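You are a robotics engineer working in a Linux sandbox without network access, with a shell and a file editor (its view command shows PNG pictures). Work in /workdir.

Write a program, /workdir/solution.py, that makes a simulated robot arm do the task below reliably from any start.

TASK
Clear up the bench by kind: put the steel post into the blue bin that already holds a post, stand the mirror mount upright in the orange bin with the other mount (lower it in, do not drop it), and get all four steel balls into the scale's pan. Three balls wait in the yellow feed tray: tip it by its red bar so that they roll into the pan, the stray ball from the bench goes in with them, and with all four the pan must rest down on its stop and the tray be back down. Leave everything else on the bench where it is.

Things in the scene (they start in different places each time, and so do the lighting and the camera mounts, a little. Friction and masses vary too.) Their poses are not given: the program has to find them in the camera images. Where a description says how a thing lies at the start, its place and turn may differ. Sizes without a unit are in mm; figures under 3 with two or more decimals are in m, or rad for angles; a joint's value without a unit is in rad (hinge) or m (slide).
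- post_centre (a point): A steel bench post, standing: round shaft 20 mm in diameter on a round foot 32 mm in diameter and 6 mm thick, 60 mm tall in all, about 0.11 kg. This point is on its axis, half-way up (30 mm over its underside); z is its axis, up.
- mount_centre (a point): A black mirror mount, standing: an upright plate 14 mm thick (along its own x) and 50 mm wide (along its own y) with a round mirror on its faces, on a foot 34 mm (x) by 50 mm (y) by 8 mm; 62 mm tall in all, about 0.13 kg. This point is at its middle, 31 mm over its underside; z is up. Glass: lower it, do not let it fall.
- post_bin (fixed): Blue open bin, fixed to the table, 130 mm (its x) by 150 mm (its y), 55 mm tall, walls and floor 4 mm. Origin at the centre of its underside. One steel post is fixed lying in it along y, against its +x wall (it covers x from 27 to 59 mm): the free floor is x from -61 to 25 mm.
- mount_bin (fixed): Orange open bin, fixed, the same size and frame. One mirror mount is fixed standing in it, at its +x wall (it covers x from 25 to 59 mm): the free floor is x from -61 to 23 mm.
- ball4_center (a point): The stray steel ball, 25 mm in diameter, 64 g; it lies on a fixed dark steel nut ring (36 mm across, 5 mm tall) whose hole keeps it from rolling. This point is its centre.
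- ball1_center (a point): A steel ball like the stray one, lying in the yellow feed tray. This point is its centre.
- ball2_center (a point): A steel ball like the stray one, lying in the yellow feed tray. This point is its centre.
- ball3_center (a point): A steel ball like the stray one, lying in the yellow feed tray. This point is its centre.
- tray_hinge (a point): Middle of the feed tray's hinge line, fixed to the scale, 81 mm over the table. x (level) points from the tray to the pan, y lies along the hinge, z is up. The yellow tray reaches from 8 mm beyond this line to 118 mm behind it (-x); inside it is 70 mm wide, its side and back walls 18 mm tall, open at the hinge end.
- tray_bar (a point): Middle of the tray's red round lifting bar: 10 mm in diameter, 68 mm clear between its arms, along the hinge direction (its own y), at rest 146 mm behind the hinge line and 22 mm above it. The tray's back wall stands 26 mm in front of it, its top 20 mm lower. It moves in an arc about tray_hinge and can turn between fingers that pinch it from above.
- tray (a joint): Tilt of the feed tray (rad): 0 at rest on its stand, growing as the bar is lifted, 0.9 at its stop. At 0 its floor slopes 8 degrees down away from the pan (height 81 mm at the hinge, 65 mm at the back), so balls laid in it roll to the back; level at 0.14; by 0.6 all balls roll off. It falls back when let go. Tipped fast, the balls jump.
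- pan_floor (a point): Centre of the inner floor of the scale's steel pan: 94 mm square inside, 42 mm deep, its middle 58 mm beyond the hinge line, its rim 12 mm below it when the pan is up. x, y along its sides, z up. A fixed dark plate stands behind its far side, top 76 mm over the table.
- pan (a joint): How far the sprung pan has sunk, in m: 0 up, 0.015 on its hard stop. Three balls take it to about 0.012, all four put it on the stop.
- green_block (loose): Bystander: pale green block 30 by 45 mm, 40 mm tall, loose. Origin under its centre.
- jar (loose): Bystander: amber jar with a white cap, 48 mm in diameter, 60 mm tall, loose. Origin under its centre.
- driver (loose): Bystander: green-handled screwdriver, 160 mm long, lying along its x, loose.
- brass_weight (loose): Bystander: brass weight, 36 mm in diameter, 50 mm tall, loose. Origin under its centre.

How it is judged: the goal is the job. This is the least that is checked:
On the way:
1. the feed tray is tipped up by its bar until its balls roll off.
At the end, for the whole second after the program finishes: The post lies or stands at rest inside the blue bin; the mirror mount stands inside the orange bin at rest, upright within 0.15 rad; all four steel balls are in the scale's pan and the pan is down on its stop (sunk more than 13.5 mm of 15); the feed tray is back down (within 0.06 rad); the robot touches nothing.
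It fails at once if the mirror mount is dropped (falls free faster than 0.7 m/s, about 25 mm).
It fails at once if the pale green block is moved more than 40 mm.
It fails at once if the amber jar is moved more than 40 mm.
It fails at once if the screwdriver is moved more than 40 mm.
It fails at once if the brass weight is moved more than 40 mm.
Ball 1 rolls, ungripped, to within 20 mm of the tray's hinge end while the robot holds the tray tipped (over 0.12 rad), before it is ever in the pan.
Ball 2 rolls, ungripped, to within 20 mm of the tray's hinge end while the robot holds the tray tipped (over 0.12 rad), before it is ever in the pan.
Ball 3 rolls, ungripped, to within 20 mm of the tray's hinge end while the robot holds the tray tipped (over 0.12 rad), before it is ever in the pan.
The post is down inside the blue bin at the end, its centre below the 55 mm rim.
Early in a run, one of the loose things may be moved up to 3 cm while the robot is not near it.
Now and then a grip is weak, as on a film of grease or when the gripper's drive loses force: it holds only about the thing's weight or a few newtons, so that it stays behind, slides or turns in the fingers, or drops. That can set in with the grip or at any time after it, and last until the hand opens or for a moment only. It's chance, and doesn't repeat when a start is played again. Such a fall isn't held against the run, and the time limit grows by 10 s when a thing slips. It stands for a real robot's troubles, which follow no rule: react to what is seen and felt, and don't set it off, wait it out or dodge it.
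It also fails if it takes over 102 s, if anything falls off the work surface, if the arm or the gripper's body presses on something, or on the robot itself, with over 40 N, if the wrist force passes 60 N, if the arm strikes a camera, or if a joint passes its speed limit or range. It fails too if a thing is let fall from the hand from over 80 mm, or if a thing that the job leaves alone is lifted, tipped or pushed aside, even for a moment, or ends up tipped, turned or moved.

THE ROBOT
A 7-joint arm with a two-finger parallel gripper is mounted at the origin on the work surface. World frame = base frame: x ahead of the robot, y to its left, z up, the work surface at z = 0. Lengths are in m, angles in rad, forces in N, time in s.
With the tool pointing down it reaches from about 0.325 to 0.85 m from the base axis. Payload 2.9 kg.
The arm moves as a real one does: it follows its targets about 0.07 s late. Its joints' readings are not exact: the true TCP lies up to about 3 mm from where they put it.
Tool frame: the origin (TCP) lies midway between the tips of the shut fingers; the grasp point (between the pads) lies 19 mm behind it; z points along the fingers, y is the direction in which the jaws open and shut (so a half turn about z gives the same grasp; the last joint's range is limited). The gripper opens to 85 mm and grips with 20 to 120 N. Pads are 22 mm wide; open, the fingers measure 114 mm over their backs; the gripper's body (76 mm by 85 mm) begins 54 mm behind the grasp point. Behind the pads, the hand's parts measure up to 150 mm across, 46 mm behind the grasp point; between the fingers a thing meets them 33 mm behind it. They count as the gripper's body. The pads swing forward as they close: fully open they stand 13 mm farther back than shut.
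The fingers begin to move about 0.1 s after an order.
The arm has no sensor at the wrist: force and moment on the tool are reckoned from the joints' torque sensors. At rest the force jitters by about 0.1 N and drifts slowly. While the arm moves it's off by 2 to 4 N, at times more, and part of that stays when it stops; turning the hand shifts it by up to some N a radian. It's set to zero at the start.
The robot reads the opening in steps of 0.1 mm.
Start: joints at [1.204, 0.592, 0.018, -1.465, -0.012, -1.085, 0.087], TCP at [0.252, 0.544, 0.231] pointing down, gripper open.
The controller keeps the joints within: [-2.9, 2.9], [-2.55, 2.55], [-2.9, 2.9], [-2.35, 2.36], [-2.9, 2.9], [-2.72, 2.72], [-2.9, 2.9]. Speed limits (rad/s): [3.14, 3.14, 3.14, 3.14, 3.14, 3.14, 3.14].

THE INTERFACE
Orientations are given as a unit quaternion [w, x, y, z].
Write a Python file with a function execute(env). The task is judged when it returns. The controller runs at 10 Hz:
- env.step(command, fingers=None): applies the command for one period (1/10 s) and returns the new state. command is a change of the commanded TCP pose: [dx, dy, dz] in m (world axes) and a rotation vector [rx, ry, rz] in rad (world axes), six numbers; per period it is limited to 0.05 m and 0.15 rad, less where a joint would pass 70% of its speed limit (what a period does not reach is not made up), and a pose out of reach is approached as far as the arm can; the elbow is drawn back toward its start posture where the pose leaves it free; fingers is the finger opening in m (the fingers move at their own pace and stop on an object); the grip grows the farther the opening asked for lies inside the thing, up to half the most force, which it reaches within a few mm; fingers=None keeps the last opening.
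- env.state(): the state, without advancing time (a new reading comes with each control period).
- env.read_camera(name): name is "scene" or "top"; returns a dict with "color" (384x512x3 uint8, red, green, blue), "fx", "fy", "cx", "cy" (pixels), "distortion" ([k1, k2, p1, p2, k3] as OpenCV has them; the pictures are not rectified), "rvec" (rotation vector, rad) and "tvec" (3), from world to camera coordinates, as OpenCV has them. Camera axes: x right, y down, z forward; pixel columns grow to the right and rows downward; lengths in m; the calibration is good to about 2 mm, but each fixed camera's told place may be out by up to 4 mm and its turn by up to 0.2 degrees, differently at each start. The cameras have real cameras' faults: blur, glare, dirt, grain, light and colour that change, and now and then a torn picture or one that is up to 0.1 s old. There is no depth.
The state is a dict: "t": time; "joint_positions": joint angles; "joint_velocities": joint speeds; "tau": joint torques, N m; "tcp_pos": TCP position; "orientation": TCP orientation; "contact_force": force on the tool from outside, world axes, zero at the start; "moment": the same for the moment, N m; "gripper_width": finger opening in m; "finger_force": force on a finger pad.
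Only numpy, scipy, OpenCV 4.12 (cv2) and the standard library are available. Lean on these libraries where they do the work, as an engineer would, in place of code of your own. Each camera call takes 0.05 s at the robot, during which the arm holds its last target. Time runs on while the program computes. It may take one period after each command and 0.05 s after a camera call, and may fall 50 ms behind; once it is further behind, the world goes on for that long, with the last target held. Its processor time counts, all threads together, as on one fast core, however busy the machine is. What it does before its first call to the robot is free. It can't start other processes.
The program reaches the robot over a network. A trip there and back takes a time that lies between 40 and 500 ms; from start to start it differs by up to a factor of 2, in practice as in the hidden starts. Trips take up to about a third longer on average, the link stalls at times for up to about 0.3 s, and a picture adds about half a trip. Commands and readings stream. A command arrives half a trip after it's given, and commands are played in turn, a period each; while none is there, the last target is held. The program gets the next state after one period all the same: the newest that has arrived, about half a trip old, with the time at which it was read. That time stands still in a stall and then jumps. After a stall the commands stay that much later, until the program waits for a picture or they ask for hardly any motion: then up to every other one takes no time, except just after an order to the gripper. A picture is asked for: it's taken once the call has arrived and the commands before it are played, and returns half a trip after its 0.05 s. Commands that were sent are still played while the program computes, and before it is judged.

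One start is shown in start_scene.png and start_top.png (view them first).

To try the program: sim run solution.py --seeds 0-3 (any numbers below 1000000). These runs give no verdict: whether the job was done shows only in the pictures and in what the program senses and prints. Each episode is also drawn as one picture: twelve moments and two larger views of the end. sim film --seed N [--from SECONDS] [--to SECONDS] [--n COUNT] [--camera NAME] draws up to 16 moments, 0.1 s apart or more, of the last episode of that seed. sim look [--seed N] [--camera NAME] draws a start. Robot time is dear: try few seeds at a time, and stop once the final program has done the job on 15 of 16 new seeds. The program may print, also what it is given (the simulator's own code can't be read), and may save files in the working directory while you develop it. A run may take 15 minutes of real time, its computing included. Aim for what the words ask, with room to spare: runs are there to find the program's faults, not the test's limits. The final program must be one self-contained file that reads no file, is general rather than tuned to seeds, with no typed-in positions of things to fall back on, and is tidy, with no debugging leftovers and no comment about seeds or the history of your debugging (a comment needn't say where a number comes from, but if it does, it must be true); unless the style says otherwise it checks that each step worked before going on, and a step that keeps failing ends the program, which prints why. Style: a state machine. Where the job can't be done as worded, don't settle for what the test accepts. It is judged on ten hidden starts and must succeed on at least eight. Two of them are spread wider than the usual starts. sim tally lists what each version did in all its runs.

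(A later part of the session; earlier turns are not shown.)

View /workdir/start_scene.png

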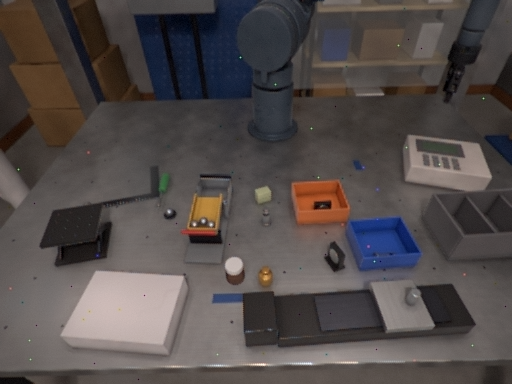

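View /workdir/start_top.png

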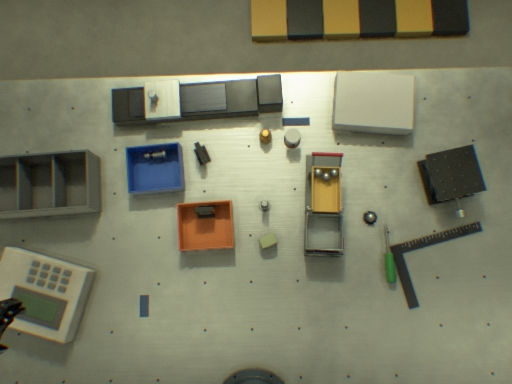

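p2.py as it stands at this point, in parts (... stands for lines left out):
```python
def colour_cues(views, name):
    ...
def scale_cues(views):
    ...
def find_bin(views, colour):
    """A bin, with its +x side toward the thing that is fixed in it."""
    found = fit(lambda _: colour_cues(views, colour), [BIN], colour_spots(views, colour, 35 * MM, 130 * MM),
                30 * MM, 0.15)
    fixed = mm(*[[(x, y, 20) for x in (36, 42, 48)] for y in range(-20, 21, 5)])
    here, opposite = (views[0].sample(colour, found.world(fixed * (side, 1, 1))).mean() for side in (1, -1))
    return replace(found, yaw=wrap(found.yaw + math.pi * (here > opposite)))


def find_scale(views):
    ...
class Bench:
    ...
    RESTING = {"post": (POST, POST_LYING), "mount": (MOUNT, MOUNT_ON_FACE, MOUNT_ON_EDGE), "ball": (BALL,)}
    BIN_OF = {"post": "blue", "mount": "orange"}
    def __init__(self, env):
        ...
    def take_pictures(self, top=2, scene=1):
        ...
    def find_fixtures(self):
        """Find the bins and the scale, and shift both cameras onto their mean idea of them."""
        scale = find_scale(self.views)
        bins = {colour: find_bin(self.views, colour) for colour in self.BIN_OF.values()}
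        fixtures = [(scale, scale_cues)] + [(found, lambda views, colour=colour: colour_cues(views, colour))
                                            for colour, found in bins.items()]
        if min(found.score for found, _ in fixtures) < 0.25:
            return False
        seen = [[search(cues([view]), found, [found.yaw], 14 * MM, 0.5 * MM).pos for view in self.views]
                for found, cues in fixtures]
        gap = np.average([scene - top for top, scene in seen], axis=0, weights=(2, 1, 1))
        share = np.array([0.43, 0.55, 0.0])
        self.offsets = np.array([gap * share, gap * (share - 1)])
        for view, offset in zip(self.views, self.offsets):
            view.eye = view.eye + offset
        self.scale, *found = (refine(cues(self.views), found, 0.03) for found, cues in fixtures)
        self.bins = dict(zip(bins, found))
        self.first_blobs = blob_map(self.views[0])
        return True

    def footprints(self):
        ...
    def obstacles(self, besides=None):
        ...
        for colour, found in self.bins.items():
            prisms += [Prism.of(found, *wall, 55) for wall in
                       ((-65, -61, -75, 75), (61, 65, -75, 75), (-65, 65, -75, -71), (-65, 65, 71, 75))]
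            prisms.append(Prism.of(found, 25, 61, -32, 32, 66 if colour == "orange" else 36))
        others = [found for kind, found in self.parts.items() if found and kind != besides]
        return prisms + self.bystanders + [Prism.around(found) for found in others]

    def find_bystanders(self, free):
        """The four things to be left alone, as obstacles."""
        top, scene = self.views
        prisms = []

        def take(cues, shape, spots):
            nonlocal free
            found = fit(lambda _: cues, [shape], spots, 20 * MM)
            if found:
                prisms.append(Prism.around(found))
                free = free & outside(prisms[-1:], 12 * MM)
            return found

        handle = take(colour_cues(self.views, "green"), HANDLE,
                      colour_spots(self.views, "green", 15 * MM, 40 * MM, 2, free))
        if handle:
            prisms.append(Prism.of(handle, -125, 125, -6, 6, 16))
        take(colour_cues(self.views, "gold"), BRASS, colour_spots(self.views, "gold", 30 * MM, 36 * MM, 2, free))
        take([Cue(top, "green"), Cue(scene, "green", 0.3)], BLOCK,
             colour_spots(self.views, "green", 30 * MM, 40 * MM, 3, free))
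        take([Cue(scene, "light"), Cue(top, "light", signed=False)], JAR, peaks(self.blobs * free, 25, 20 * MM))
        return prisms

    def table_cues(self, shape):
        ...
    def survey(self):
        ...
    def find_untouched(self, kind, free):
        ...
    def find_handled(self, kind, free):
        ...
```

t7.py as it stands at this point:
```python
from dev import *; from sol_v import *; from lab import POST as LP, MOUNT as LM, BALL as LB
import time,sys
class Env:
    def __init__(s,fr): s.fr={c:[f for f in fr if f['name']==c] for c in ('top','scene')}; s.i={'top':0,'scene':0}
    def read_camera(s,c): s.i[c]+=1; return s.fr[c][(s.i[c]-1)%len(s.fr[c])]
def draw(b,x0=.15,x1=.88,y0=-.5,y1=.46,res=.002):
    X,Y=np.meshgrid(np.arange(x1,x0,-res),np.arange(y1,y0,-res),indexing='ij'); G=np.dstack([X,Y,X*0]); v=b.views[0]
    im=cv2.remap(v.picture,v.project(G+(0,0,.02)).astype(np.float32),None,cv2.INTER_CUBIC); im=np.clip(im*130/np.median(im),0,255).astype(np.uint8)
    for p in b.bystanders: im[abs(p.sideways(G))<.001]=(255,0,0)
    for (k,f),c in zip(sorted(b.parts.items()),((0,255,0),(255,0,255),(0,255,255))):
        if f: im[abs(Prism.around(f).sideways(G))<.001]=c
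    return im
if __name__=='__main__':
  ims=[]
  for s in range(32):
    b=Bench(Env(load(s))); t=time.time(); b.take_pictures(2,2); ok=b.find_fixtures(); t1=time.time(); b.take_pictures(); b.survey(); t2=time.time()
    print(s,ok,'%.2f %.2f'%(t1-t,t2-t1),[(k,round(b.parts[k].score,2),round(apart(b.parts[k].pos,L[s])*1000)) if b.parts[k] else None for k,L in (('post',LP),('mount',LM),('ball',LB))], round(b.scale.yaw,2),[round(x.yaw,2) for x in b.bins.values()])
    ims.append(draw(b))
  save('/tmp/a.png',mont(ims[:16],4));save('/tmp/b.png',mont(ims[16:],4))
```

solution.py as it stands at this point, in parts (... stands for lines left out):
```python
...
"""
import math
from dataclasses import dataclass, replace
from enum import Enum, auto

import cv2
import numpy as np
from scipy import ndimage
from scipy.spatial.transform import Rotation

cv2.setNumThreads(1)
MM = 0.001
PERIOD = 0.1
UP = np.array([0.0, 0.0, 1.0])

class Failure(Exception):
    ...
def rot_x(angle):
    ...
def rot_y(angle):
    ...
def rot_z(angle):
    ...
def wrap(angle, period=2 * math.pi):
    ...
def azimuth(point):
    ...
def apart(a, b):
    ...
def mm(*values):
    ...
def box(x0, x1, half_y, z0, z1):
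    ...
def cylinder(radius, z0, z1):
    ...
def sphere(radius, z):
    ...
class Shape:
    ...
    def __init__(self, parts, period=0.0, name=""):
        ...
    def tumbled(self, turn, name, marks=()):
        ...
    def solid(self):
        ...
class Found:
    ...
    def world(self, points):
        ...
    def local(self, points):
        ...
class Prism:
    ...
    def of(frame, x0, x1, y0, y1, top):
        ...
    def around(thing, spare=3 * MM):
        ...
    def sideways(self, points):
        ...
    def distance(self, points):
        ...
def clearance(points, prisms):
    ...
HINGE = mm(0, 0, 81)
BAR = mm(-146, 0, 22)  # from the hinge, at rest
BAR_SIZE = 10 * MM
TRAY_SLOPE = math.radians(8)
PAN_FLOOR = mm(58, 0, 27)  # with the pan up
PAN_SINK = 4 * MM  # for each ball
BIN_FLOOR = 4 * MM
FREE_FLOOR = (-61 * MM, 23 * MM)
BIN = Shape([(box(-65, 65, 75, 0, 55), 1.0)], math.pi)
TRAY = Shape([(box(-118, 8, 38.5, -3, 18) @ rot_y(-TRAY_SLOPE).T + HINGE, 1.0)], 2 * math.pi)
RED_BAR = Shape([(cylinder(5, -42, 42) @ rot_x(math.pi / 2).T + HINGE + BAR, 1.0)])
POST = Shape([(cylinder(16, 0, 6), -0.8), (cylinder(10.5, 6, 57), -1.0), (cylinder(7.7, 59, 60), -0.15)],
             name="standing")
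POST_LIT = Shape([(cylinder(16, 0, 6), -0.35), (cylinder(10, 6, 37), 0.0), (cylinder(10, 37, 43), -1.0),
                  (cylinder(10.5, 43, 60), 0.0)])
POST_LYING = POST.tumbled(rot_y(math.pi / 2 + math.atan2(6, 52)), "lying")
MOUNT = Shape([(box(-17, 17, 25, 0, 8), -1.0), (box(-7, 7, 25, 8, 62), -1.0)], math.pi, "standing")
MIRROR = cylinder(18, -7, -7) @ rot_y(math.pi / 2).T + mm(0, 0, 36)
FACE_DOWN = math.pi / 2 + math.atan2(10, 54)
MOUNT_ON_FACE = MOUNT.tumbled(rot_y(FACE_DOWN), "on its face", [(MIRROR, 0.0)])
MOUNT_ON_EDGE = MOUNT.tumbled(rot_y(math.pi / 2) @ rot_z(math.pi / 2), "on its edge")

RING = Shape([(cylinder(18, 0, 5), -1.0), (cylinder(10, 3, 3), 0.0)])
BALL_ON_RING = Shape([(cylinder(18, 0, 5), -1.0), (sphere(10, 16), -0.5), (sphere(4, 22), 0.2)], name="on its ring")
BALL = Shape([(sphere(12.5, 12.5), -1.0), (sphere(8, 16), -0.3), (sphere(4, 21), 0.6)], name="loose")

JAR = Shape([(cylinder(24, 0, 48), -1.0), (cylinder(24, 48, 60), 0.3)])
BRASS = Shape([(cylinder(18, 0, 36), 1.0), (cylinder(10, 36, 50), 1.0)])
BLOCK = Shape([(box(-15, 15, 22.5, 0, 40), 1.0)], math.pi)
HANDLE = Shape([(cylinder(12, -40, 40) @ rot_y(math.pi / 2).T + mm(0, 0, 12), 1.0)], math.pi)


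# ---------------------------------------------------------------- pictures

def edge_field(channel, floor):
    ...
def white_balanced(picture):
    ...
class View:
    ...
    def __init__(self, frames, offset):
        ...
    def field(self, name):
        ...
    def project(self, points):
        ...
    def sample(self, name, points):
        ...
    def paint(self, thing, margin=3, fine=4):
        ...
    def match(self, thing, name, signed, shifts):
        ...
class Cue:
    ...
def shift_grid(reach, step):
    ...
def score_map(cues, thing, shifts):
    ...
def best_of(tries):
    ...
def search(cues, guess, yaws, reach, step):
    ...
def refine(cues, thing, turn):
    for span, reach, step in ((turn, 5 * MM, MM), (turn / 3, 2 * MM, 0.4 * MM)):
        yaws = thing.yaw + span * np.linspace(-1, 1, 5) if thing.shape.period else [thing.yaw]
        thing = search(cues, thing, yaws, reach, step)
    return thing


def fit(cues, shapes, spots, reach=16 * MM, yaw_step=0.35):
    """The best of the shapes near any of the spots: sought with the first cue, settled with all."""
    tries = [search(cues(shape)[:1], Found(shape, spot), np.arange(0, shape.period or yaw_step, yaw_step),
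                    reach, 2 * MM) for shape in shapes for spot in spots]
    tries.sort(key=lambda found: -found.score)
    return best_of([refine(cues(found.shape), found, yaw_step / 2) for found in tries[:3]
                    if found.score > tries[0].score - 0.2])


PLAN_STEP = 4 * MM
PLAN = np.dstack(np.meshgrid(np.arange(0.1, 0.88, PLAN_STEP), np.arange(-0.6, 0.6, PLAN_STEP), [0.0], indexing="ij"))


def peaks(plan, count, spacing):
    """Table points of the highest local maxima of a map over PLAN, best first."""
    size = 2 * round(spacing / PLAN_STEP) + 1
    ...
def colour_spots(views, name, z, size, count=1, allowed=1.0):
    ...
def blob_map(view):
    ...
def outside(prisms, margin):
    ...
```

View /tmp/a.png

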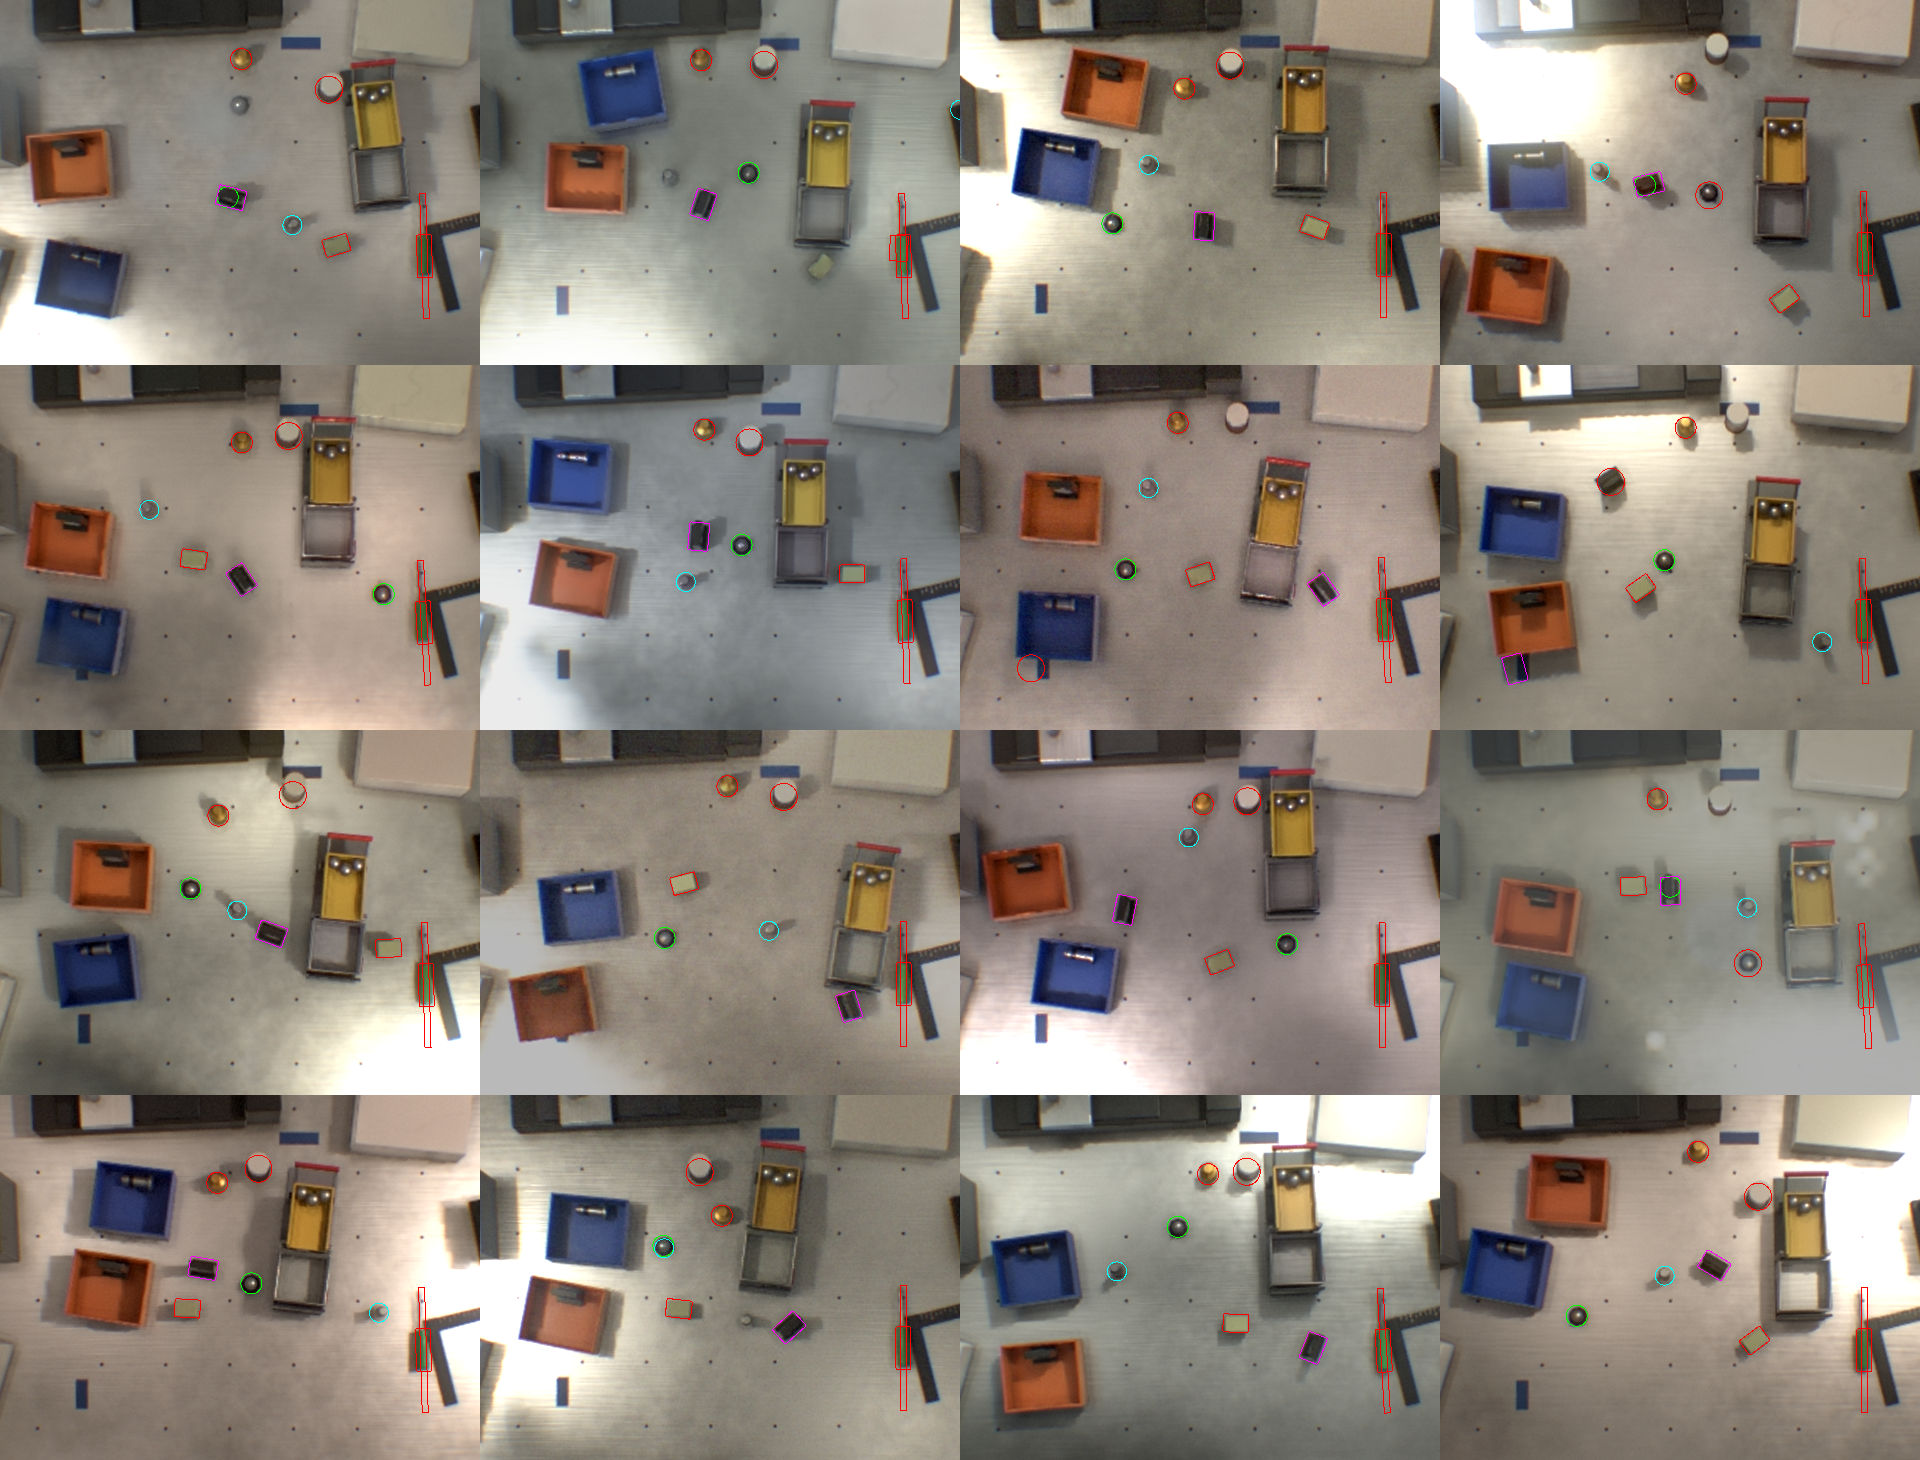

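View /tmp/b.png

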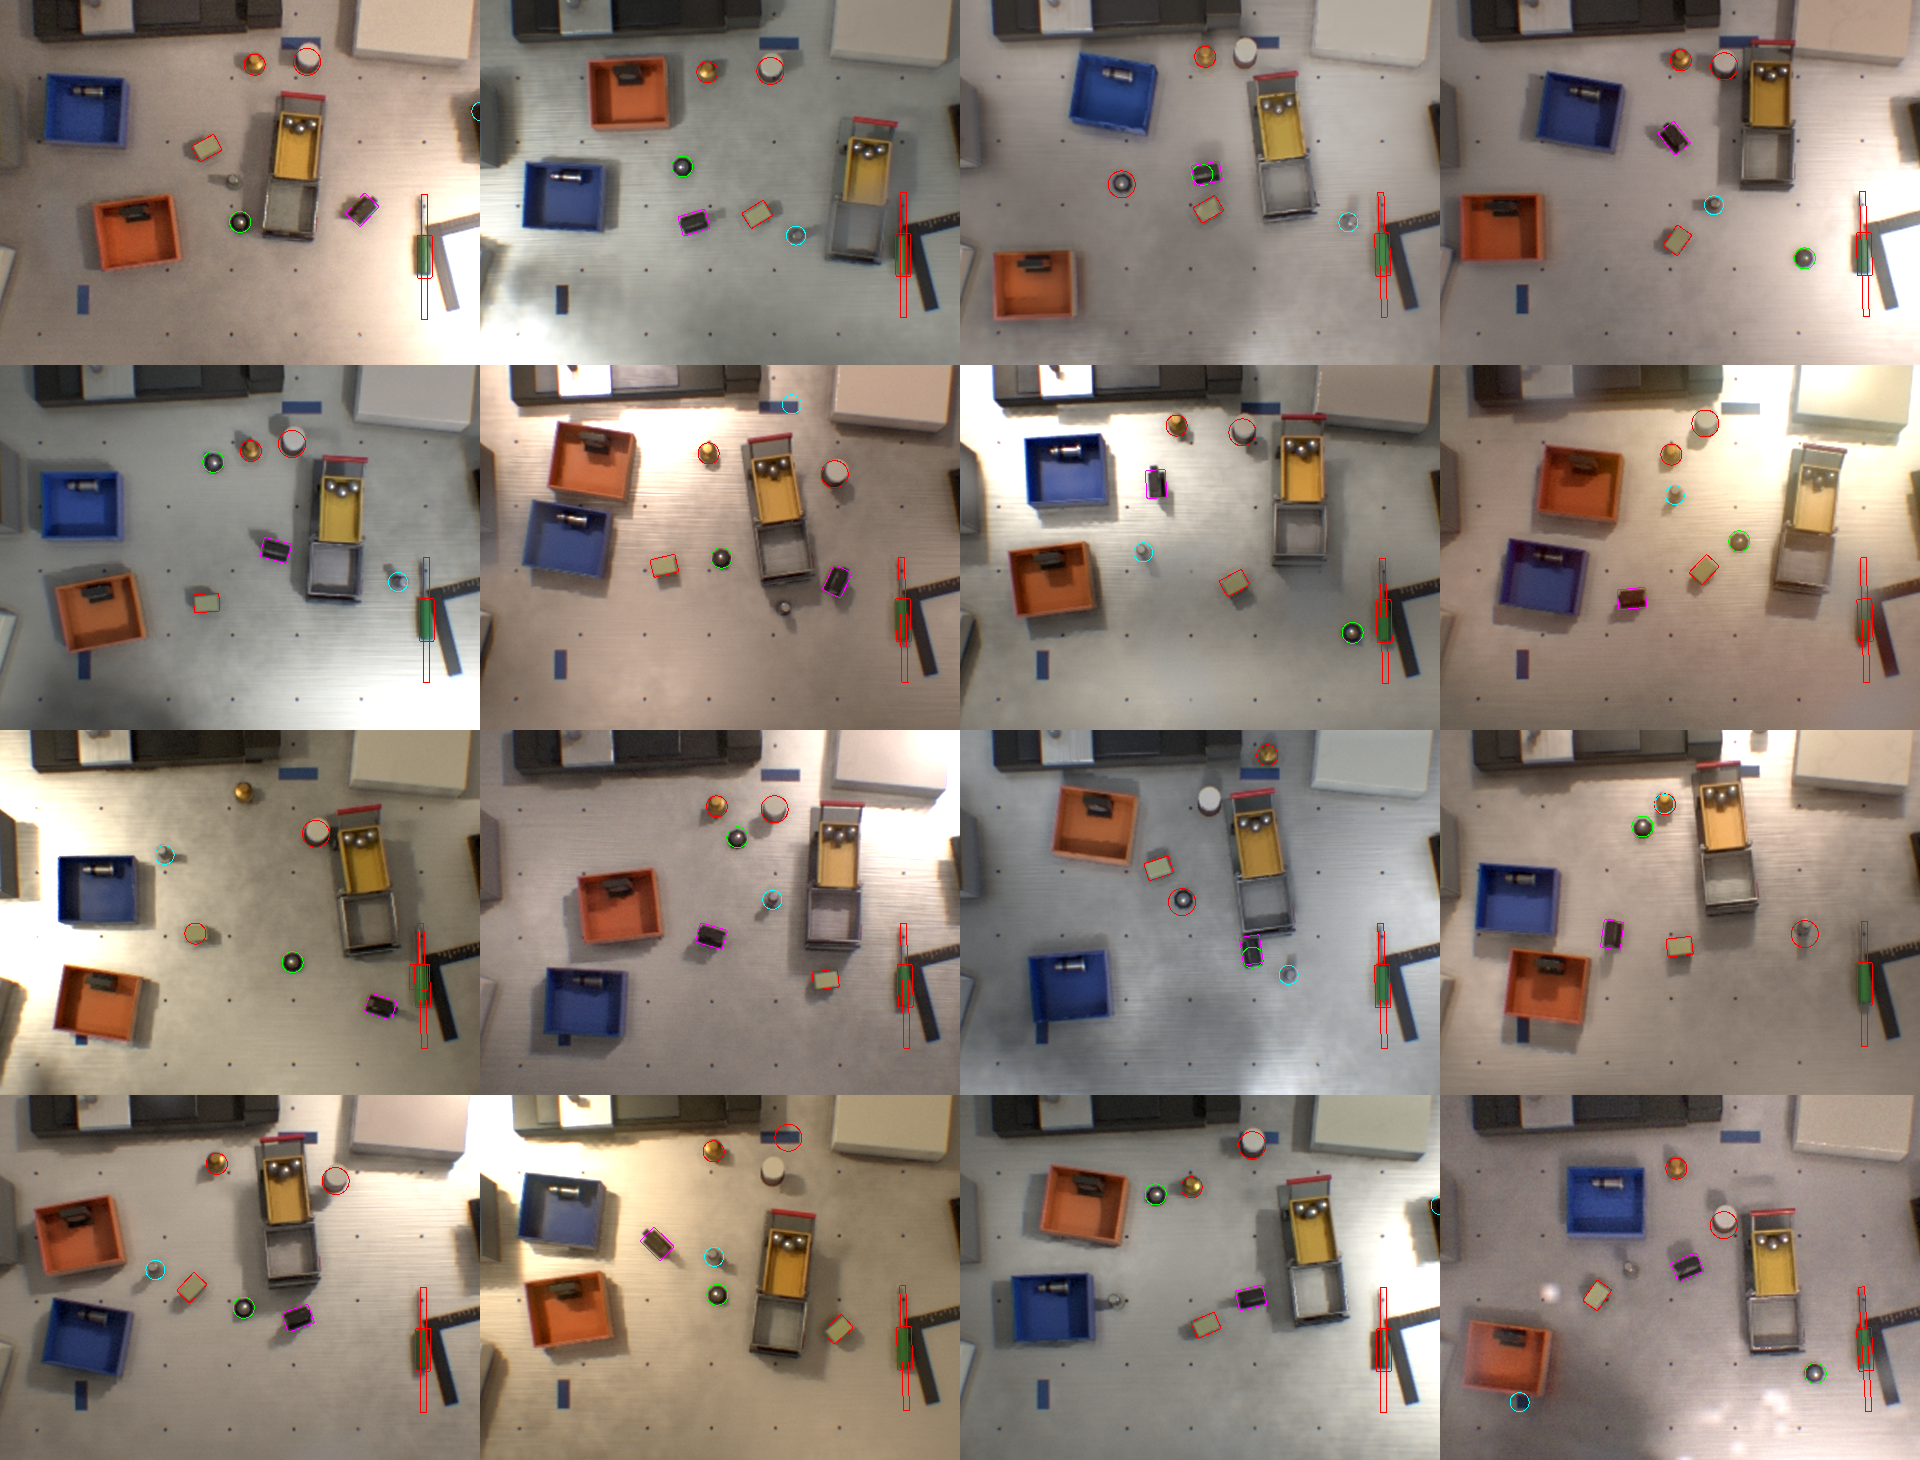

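```bash
cd /workdir; python3 - <<'E'
s=open('solution.py').read()
a=s.index('def fit(cues'); b=s.index('PLAN_STEP = 4')
s=s[:a]+'''def all_yaws(shape, step):
    return np.arange(0, shape.period or step, step)


'''+s[b:]
s=s.replace("from scipy import ndimage\n","from scipy.cluster.hierarchy import fclusterdata\nfrom scipy.optimize import linear_sum_assignment\n")
s=s.replace('''BRASS = Shape''','''JAR_GLASS = Shape([(cylinder(24, 0, 48), 1.0), (cylinder(24, 48, 60), 0.0)])
BRASS = Shape''')
open('solution.py','w').write(s)
s=open('p2.py').read()
s=s.replace('''    found = fit(lambda _: colour_cues(views, colour), [BIN], colour_spots(views, colour, 35 * MM, 130 * MM),
                30 * MM, 0.15)
''','''    cues = colour_cues(views, colour)
    guess = Found(BIN, colour_spots(views, colour, 35 * MM, 130 * MM)[0])
    found = refine(cues, search(cues, guess, all_yaws(BIN, 0.1), 30 * MM, 2 * MM), 0.06)
''')
a=s.index('    def find_bystanders')
s=s[:a]+'''    def hidden(self, view, thing):
        """Whether the scale or a bin stands between a camera and the lower part of a thing."""
        start = thing.world(thing.shape.middle * 0.7)
        ray = start + np.outer(np.linspace(0, 0.18, 40), view.eye - start)
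        return any(prism.distance(ray).min() < 0 for prism in self.fixed[:2] + self.footprints()[1:])

    def cues(self, thing):
        """How a thing on the table is seen; the first cue is the one to seek it with."""
        top, scene = self.views
        shape = thing.shape
        if shape in (HANDLE, BLOCK):
            cues = [Cue(top, "green"), Cue(scene, "green", 0.4)]
        elif shape is BRASS:
            cues = [Cue(top, "gold"), Cue(top, "light", 0.5, signed=False), Cue(scene, "gold")]
        elif shape is JAR:
            cues = [Cue(top, "light"), Cue(scene, "light", 0.7), Cue(scene, "orange", 0.7, (JAR_GLASS,))]
        elif shape is POST:
            cues = [Cue(top, "light"), Cue(scene, "light", 0.6, (POST_LIT, POST.solid()))]
        elif shape is POST_LYING:
            cues = [Cue(top, "light", signed=False), Cue(scene, "light", 0.5, signed=False)]
        else:
            cues = [Cue(top, "light"), Cue(scene, "light", 0.4, signed=False)]
        return cues

    def candidates(self, shapes, spots, keep=4):
        """The likeliest fits of any of the shapes near the spots."""
        tries = [search(self.cues(Found(shape, spot))[:1], Found(shape, spot), all_yaws(shape, 0.35), 16 * MM, 2 * MM)
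                 for shape in shapes for spot in spots]
        tries.sort(key=lambda found: -found.score)
        fits = []
        for found in tries[:keep]:
            if found.score < tries[0].score - 0.25:
                break
            cues = self.cues(found)
            if self.hidden(self.views[1], found):
                found = refine([cue for cue in cues if cue.view is self.views[0]], found, 0.18)
                found.score *= 0.85
            else:
                found = refine(cues, found, 0.18)
            fits.append(found)
        return fits

    def survey(self):
        """Find the bystanders and the loose parts in the newest pictures, no two in one place."""
        blobs = blob_map(self.views[0])
        radius = np.hypot(PLAN[..., 0], PLAN[..., 1])
        free = outside(self.footprints(), 8 * MM) & (radius > 0.28)
        spots = peaks(blobs * (free & (abs(PLAN[..., 1]) < 0.46)), 60, 20 * MM)
        near = [spot for spot in spots if np.linalg.norm(spot) < 0.8]
        green = colour_spots(self.views, "green", 25 * MM, 40 * MM, 4, free)
        options = {"handle": self.candidates([HANDLE], green), "block": self.candidates([BLOCK], green),
                   "brass": self.candidates([BRASS], colour_spots(self.views, "gold", 30 * MM, 36 * MM, 4, free)),
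                   "jar": self.candidates([JAR], spots[:40], 6),
                   "ball": self.candidates([BALL_ON_RING], near[:30]),
                   "mount": self.candidates([MOUNT], near[:10]),
                   "post": self.candidates([POST], near, 8)}
        self.options = options
        chosen = assign(options)
        self.parts = {kind: chosen.pop(kind) for kind in ("ball", "mount", "post")}
        self.bystanders = [Prism.around(found) for found in chosen.values() if found]
        if chosen["handle"]:
            self.bystanders.append(Prism.of(chosen["handle"], -125, 125, -6, 6, 16))


def assign(options, least=0.35):
    """For each name one of its fits, or None: the choice with the best total score and no place used twice."""
    fits = [(row, found) for row, name in enumerate(options) for found in options[name]]
    places = fclusterdata([found.pos[:2] for _, found in fits], 24 * MM, "distance") - 1
    best = {}
    scores = np.zeros((len(options), places.max() + 1 + len(options)))
    scores[:, places.max() + 1:] = least
    for (row, found), place in zip(fits, places):
        if found.score > scores[row, place]:
            scores[row, place], best[row, place] = found.score, found
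    return {name: best.get(pair) for name, pair in zip(options, zip(*linear_sum_assignment(scores, maximize=True)))}
'''
s=s.replace("        self.first_blobs = blob_map","        self.fixed = self.obstacles()\n        self.first_blobs = blob_map")
open('p2.py','w').write(s)
s=open('t7.py').read()
s=s.replace("print(s,ok,","""alt=lambda k:max([f.score for f in b.options[k] if all(apart(f.pos,g.pos)>.024 for g in b.parts.values() if g) and all(p.sideways(f.pos)>0 for p in b.bystanders)]+[0])
    print(s,'alt',[round(alt(k),2) for k in b.options],""").replace(",[round(x.yaw,2) for x in b.bins.values()]",",[round(float(x.yaw),2) for x in b.bins.values()]")
open('t7.py','w').write(s)
E
cat solution.py p2.py > sol_v.py; python3 t7.py
```

View /tmp/a.png

View /tmp/b.png

```text
0 alt [0, 0, 0, 0, 0, 0.49, 0.57] 0.53 0.36 [('post', 0.76, 4), ('mount', 0.78, 2), ('ball', 0.79, 3)] -3.04 [-0.21, 0.09]
1 alt [0, 0.3, 0, 0, 0, 0.53, 0.63] 0.48 0.40 [('post', 0.82, 7), ('mount', 0.87, 5), ('ball', 0.9, 7)] -3.2 [0.19, -0.05]
2 alt [0, 0, 0, 0, 0.49, 0, 0.59] 0.53 0.35 [('post', 0.7, 4), ('mount', 0.84, 4), ('ball', 0.82, 4)] -3.18 [-0.17, -0.19]
3 alt [0, 0, 0, 0.34, 0, 0.52, 0.55] 0.58 0.41 [('post', 0.68, 3), ('mount', 0.8, 5), ('ball', 0.83, 3)] 3.1 [0.04, -0.16]
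4 alt [0, 0.44, 0, 0.31, 0, 0.48, 0.59] 0.59 0.40 [('post', 0.86, 3), ('mount', 0.84, 0), ('ball', 0.85, 4)] 3.1 [-0.17, -0.15]
5 alt [0, 0, 0, 0, 0, 0, 0.6] 0.56 0.36 [('post', 0.73, 1), ('mount', 0.81, 1), ('ball', 0.86, 2)] -3.17 [-0.09, -0.18]
6 alt [0, 0, 0, 0.42, 0, 0.53, 0.62] 0.55 0.39 [('post', 0.8, 5), ('mount', 0.84, 4), ('ball', 0.89, 3)] 3.0 [-0.05, -0.08]
7 alt [0, 0.43, 0.46, 0.33, 0, 0.61, 0.63] 0.52 0.41 [('post', 0.76, 4), ('mount', 0.85, 6), ('ball', 0.87, 2)] 3.06 [-0.11, 0.12]
8 alt [0, 0, 0, 0.34, 0, 0.52, 0.61] 0.52 0.38 [('post', 0.74, 2), ('mount', 0.81, 6), ('ball', 0.83, 4)] -3.24 [0.12, -0.06]
9 alt [0, 0, 0, 0, 0.54, 0.64, 0.59] 0.51 0.34 [('post', 0.7, 4), ('mount', 0.69, 4), ('ball', 0.83, 2)] 2.98 [0.1, 0.17]
10 alt [0, 0, 0, 0, 0, 0.5, 0.66] 0.51 0.38 [('post', 0.8, 4), ('mount', 0.81, 7), ('ball', 0.79, 1)] -3.12 [-0.16, 0.16]
11 alt [0, 0, 0, 0.35, 0, 0.47, 0.61] 0.55 0.41 [('post', 0.74, 5), ('mount', 0.81, 1), ('ball', 0.84, 2)] -3.11 [-0.19, -0.15]
12 alt [0, 0, 0, 0.34, 0.54, 0.52, 0.57] 0.55 0.39 [('post', 0.73, 2), ('mount', 0.81, 5), ('ball', 0.75, 3)] 3.01 [-0.13, -0.16]
13 alt [0, 0, 0, 0.34, 0.62, 0.65, 0.56] 0.53 0.39 [('post', 0.61, 101), ('mount', 0.75, 5), ('ball', 0.86, 2)] 3.0 [-0.1, -0.21]
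14 alt [0, 0.43, 0, 0.41, 0, 0.47, 0.6] 0.57 0.43 [('post', 0.61, 5), ('mount', 0.79, 4), ('ball', 0.79, 5)] 3.18 [0.15, 0.08]
15 alt [0, 0, 0, 0.48, 0, 0, 0.57] 0.50 0.38 [('post', 0.73, 3), ('mount', 0.86, 4), ('ball', 0.85, 2)] 3.15 [-0.19, -0.08]
16 alt [0, 0, 0, 0.3, 0, 0.48, 0.62] 0.48 0.40 [('post', 0.62, 3), ('mount', 0.83, 4), ('ball', 0.76, 5)] 3.03 [-0.07, 0.14]
17 alt [0, 0, 0, 0, 0, 0.64, 0.61] 0.52 0.37 [('post', 0.82, 7), ('mount', 0.86, 7), ('ball', 0.91, 6)] 3.0 [-0.06, 0.05]
18 alt [0, 0, 0, 0.44, 0, 0.47, 0.6] 0.48 0.40 [('post', 0.75, 2), ('mount', 0.78, 5), ('ball', 0.84, 3)] 3.25 [-0.18, 0.01]
19 alt [0, 0, 0, 0.33, 0, 0, 0.53] 0.52 0.37 [('post', 0.75, 3), ('mount', 0.81, 2), ('ball', 0.9, 4)] 3.11 [-0.18, 0.02]
20 alt [0, 0, 0, 0, 0, 0.49, 0.64] 0.61 0.35 [('post', 0.75, 2), ('mount', 0.81, 4), ('ball', 0.88, 2)] -3.2 [0.0, 0.2]
21 alt [0, 0.4, 0, 0, 0, 0.51, 0.63] 0.57 0.40 [('post', 0.77, 157), ('mount', 0.79, 5), ('ball', 0.72, 164)] -3.0 [-0.16, -0.16]
22 alt [0, 0.37, 0, 0.35, 0, 0.53, 0.59] 0.53 0.43 [('post', 0.7, 2), ('mount', 0.84, 5), ('ball', 0.78, 1)] 3.12 [0.07, 0.11]
23 alt [0, 0.3, 0.5, 0.27, 0, 0, 0.55] 0.48 0.44 [('post', 0.76, 1), ('mount', 0.81, 2), ('ball', 0.87, 0)] 2.99 [-0.16, -0.12]
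24 alt [0, 0, 0.44, 0.35, 0, 0.66, 0.6] 0.47 0.36 [('post', 0.68, 3), ('mount', 0.79, 5), ('ball', 0.88, 3)] -3.02 [-0.0, -0.18]
25 alt [0, 0.44, 0, 0.33, 0, 0, 0.6] 0.54 0.38 [('post', 0.76, 5), ('mount', 0.84, 3), ('ball', 0.89, 3)] -3.18 [-0.05, 0.11]
26 alt [0, 0.4, 0.43, 0, 0, 0.5, 0.63] 0.51 0.37 [('post', 0.75, 4), ('mount', 0.74, 7), ('ball', 0.77, 4)] 3.26 [0.08, -0.14]
27 alt [0, 0, 0, 0.31, 0, 0.48, 0.59] 0.57 0.41 [('post', 0.67, 3), ('mount', 0.85, 8), ('ball', 0.81, 7)] -3.04 [-0.07, -0.13]
28 alt [0, 0.33, 0, 0.34, 0, 0.5, 0.63] 0.58 0.44 [('post', 0.77, 3), ('mount', 0.7, 4), ('ball', 0.79, 4)] 3.23 [-0.19, 0.18]
29 alt [0, 0, 0, 0, 0, 0.55, 0.56] 0.51 0.42 [('post', 0.67, 3), ('mount', 0.85, 3), ('ball', 0.84, 4)] -3.28 [-0.11, 0.15]
30 alt [0, 0.42, 0.39, 0.32, 0, 0.56, 0.6] 0.53 0.44 [('post', 0.63, 153), ('mount', 0.8, 8), ('ball', 0.86, 6)] -3.02 [0.04, -0.17]
31 alt [0, 0, 0, 0, 0.58, 0.48, 0.61] 0.62 0.40 [('post', 0.68, 347), ('mount', 0.79, 1), ('ball', 0.83, 3)] -3.07 [-0.01, -0.15]
```

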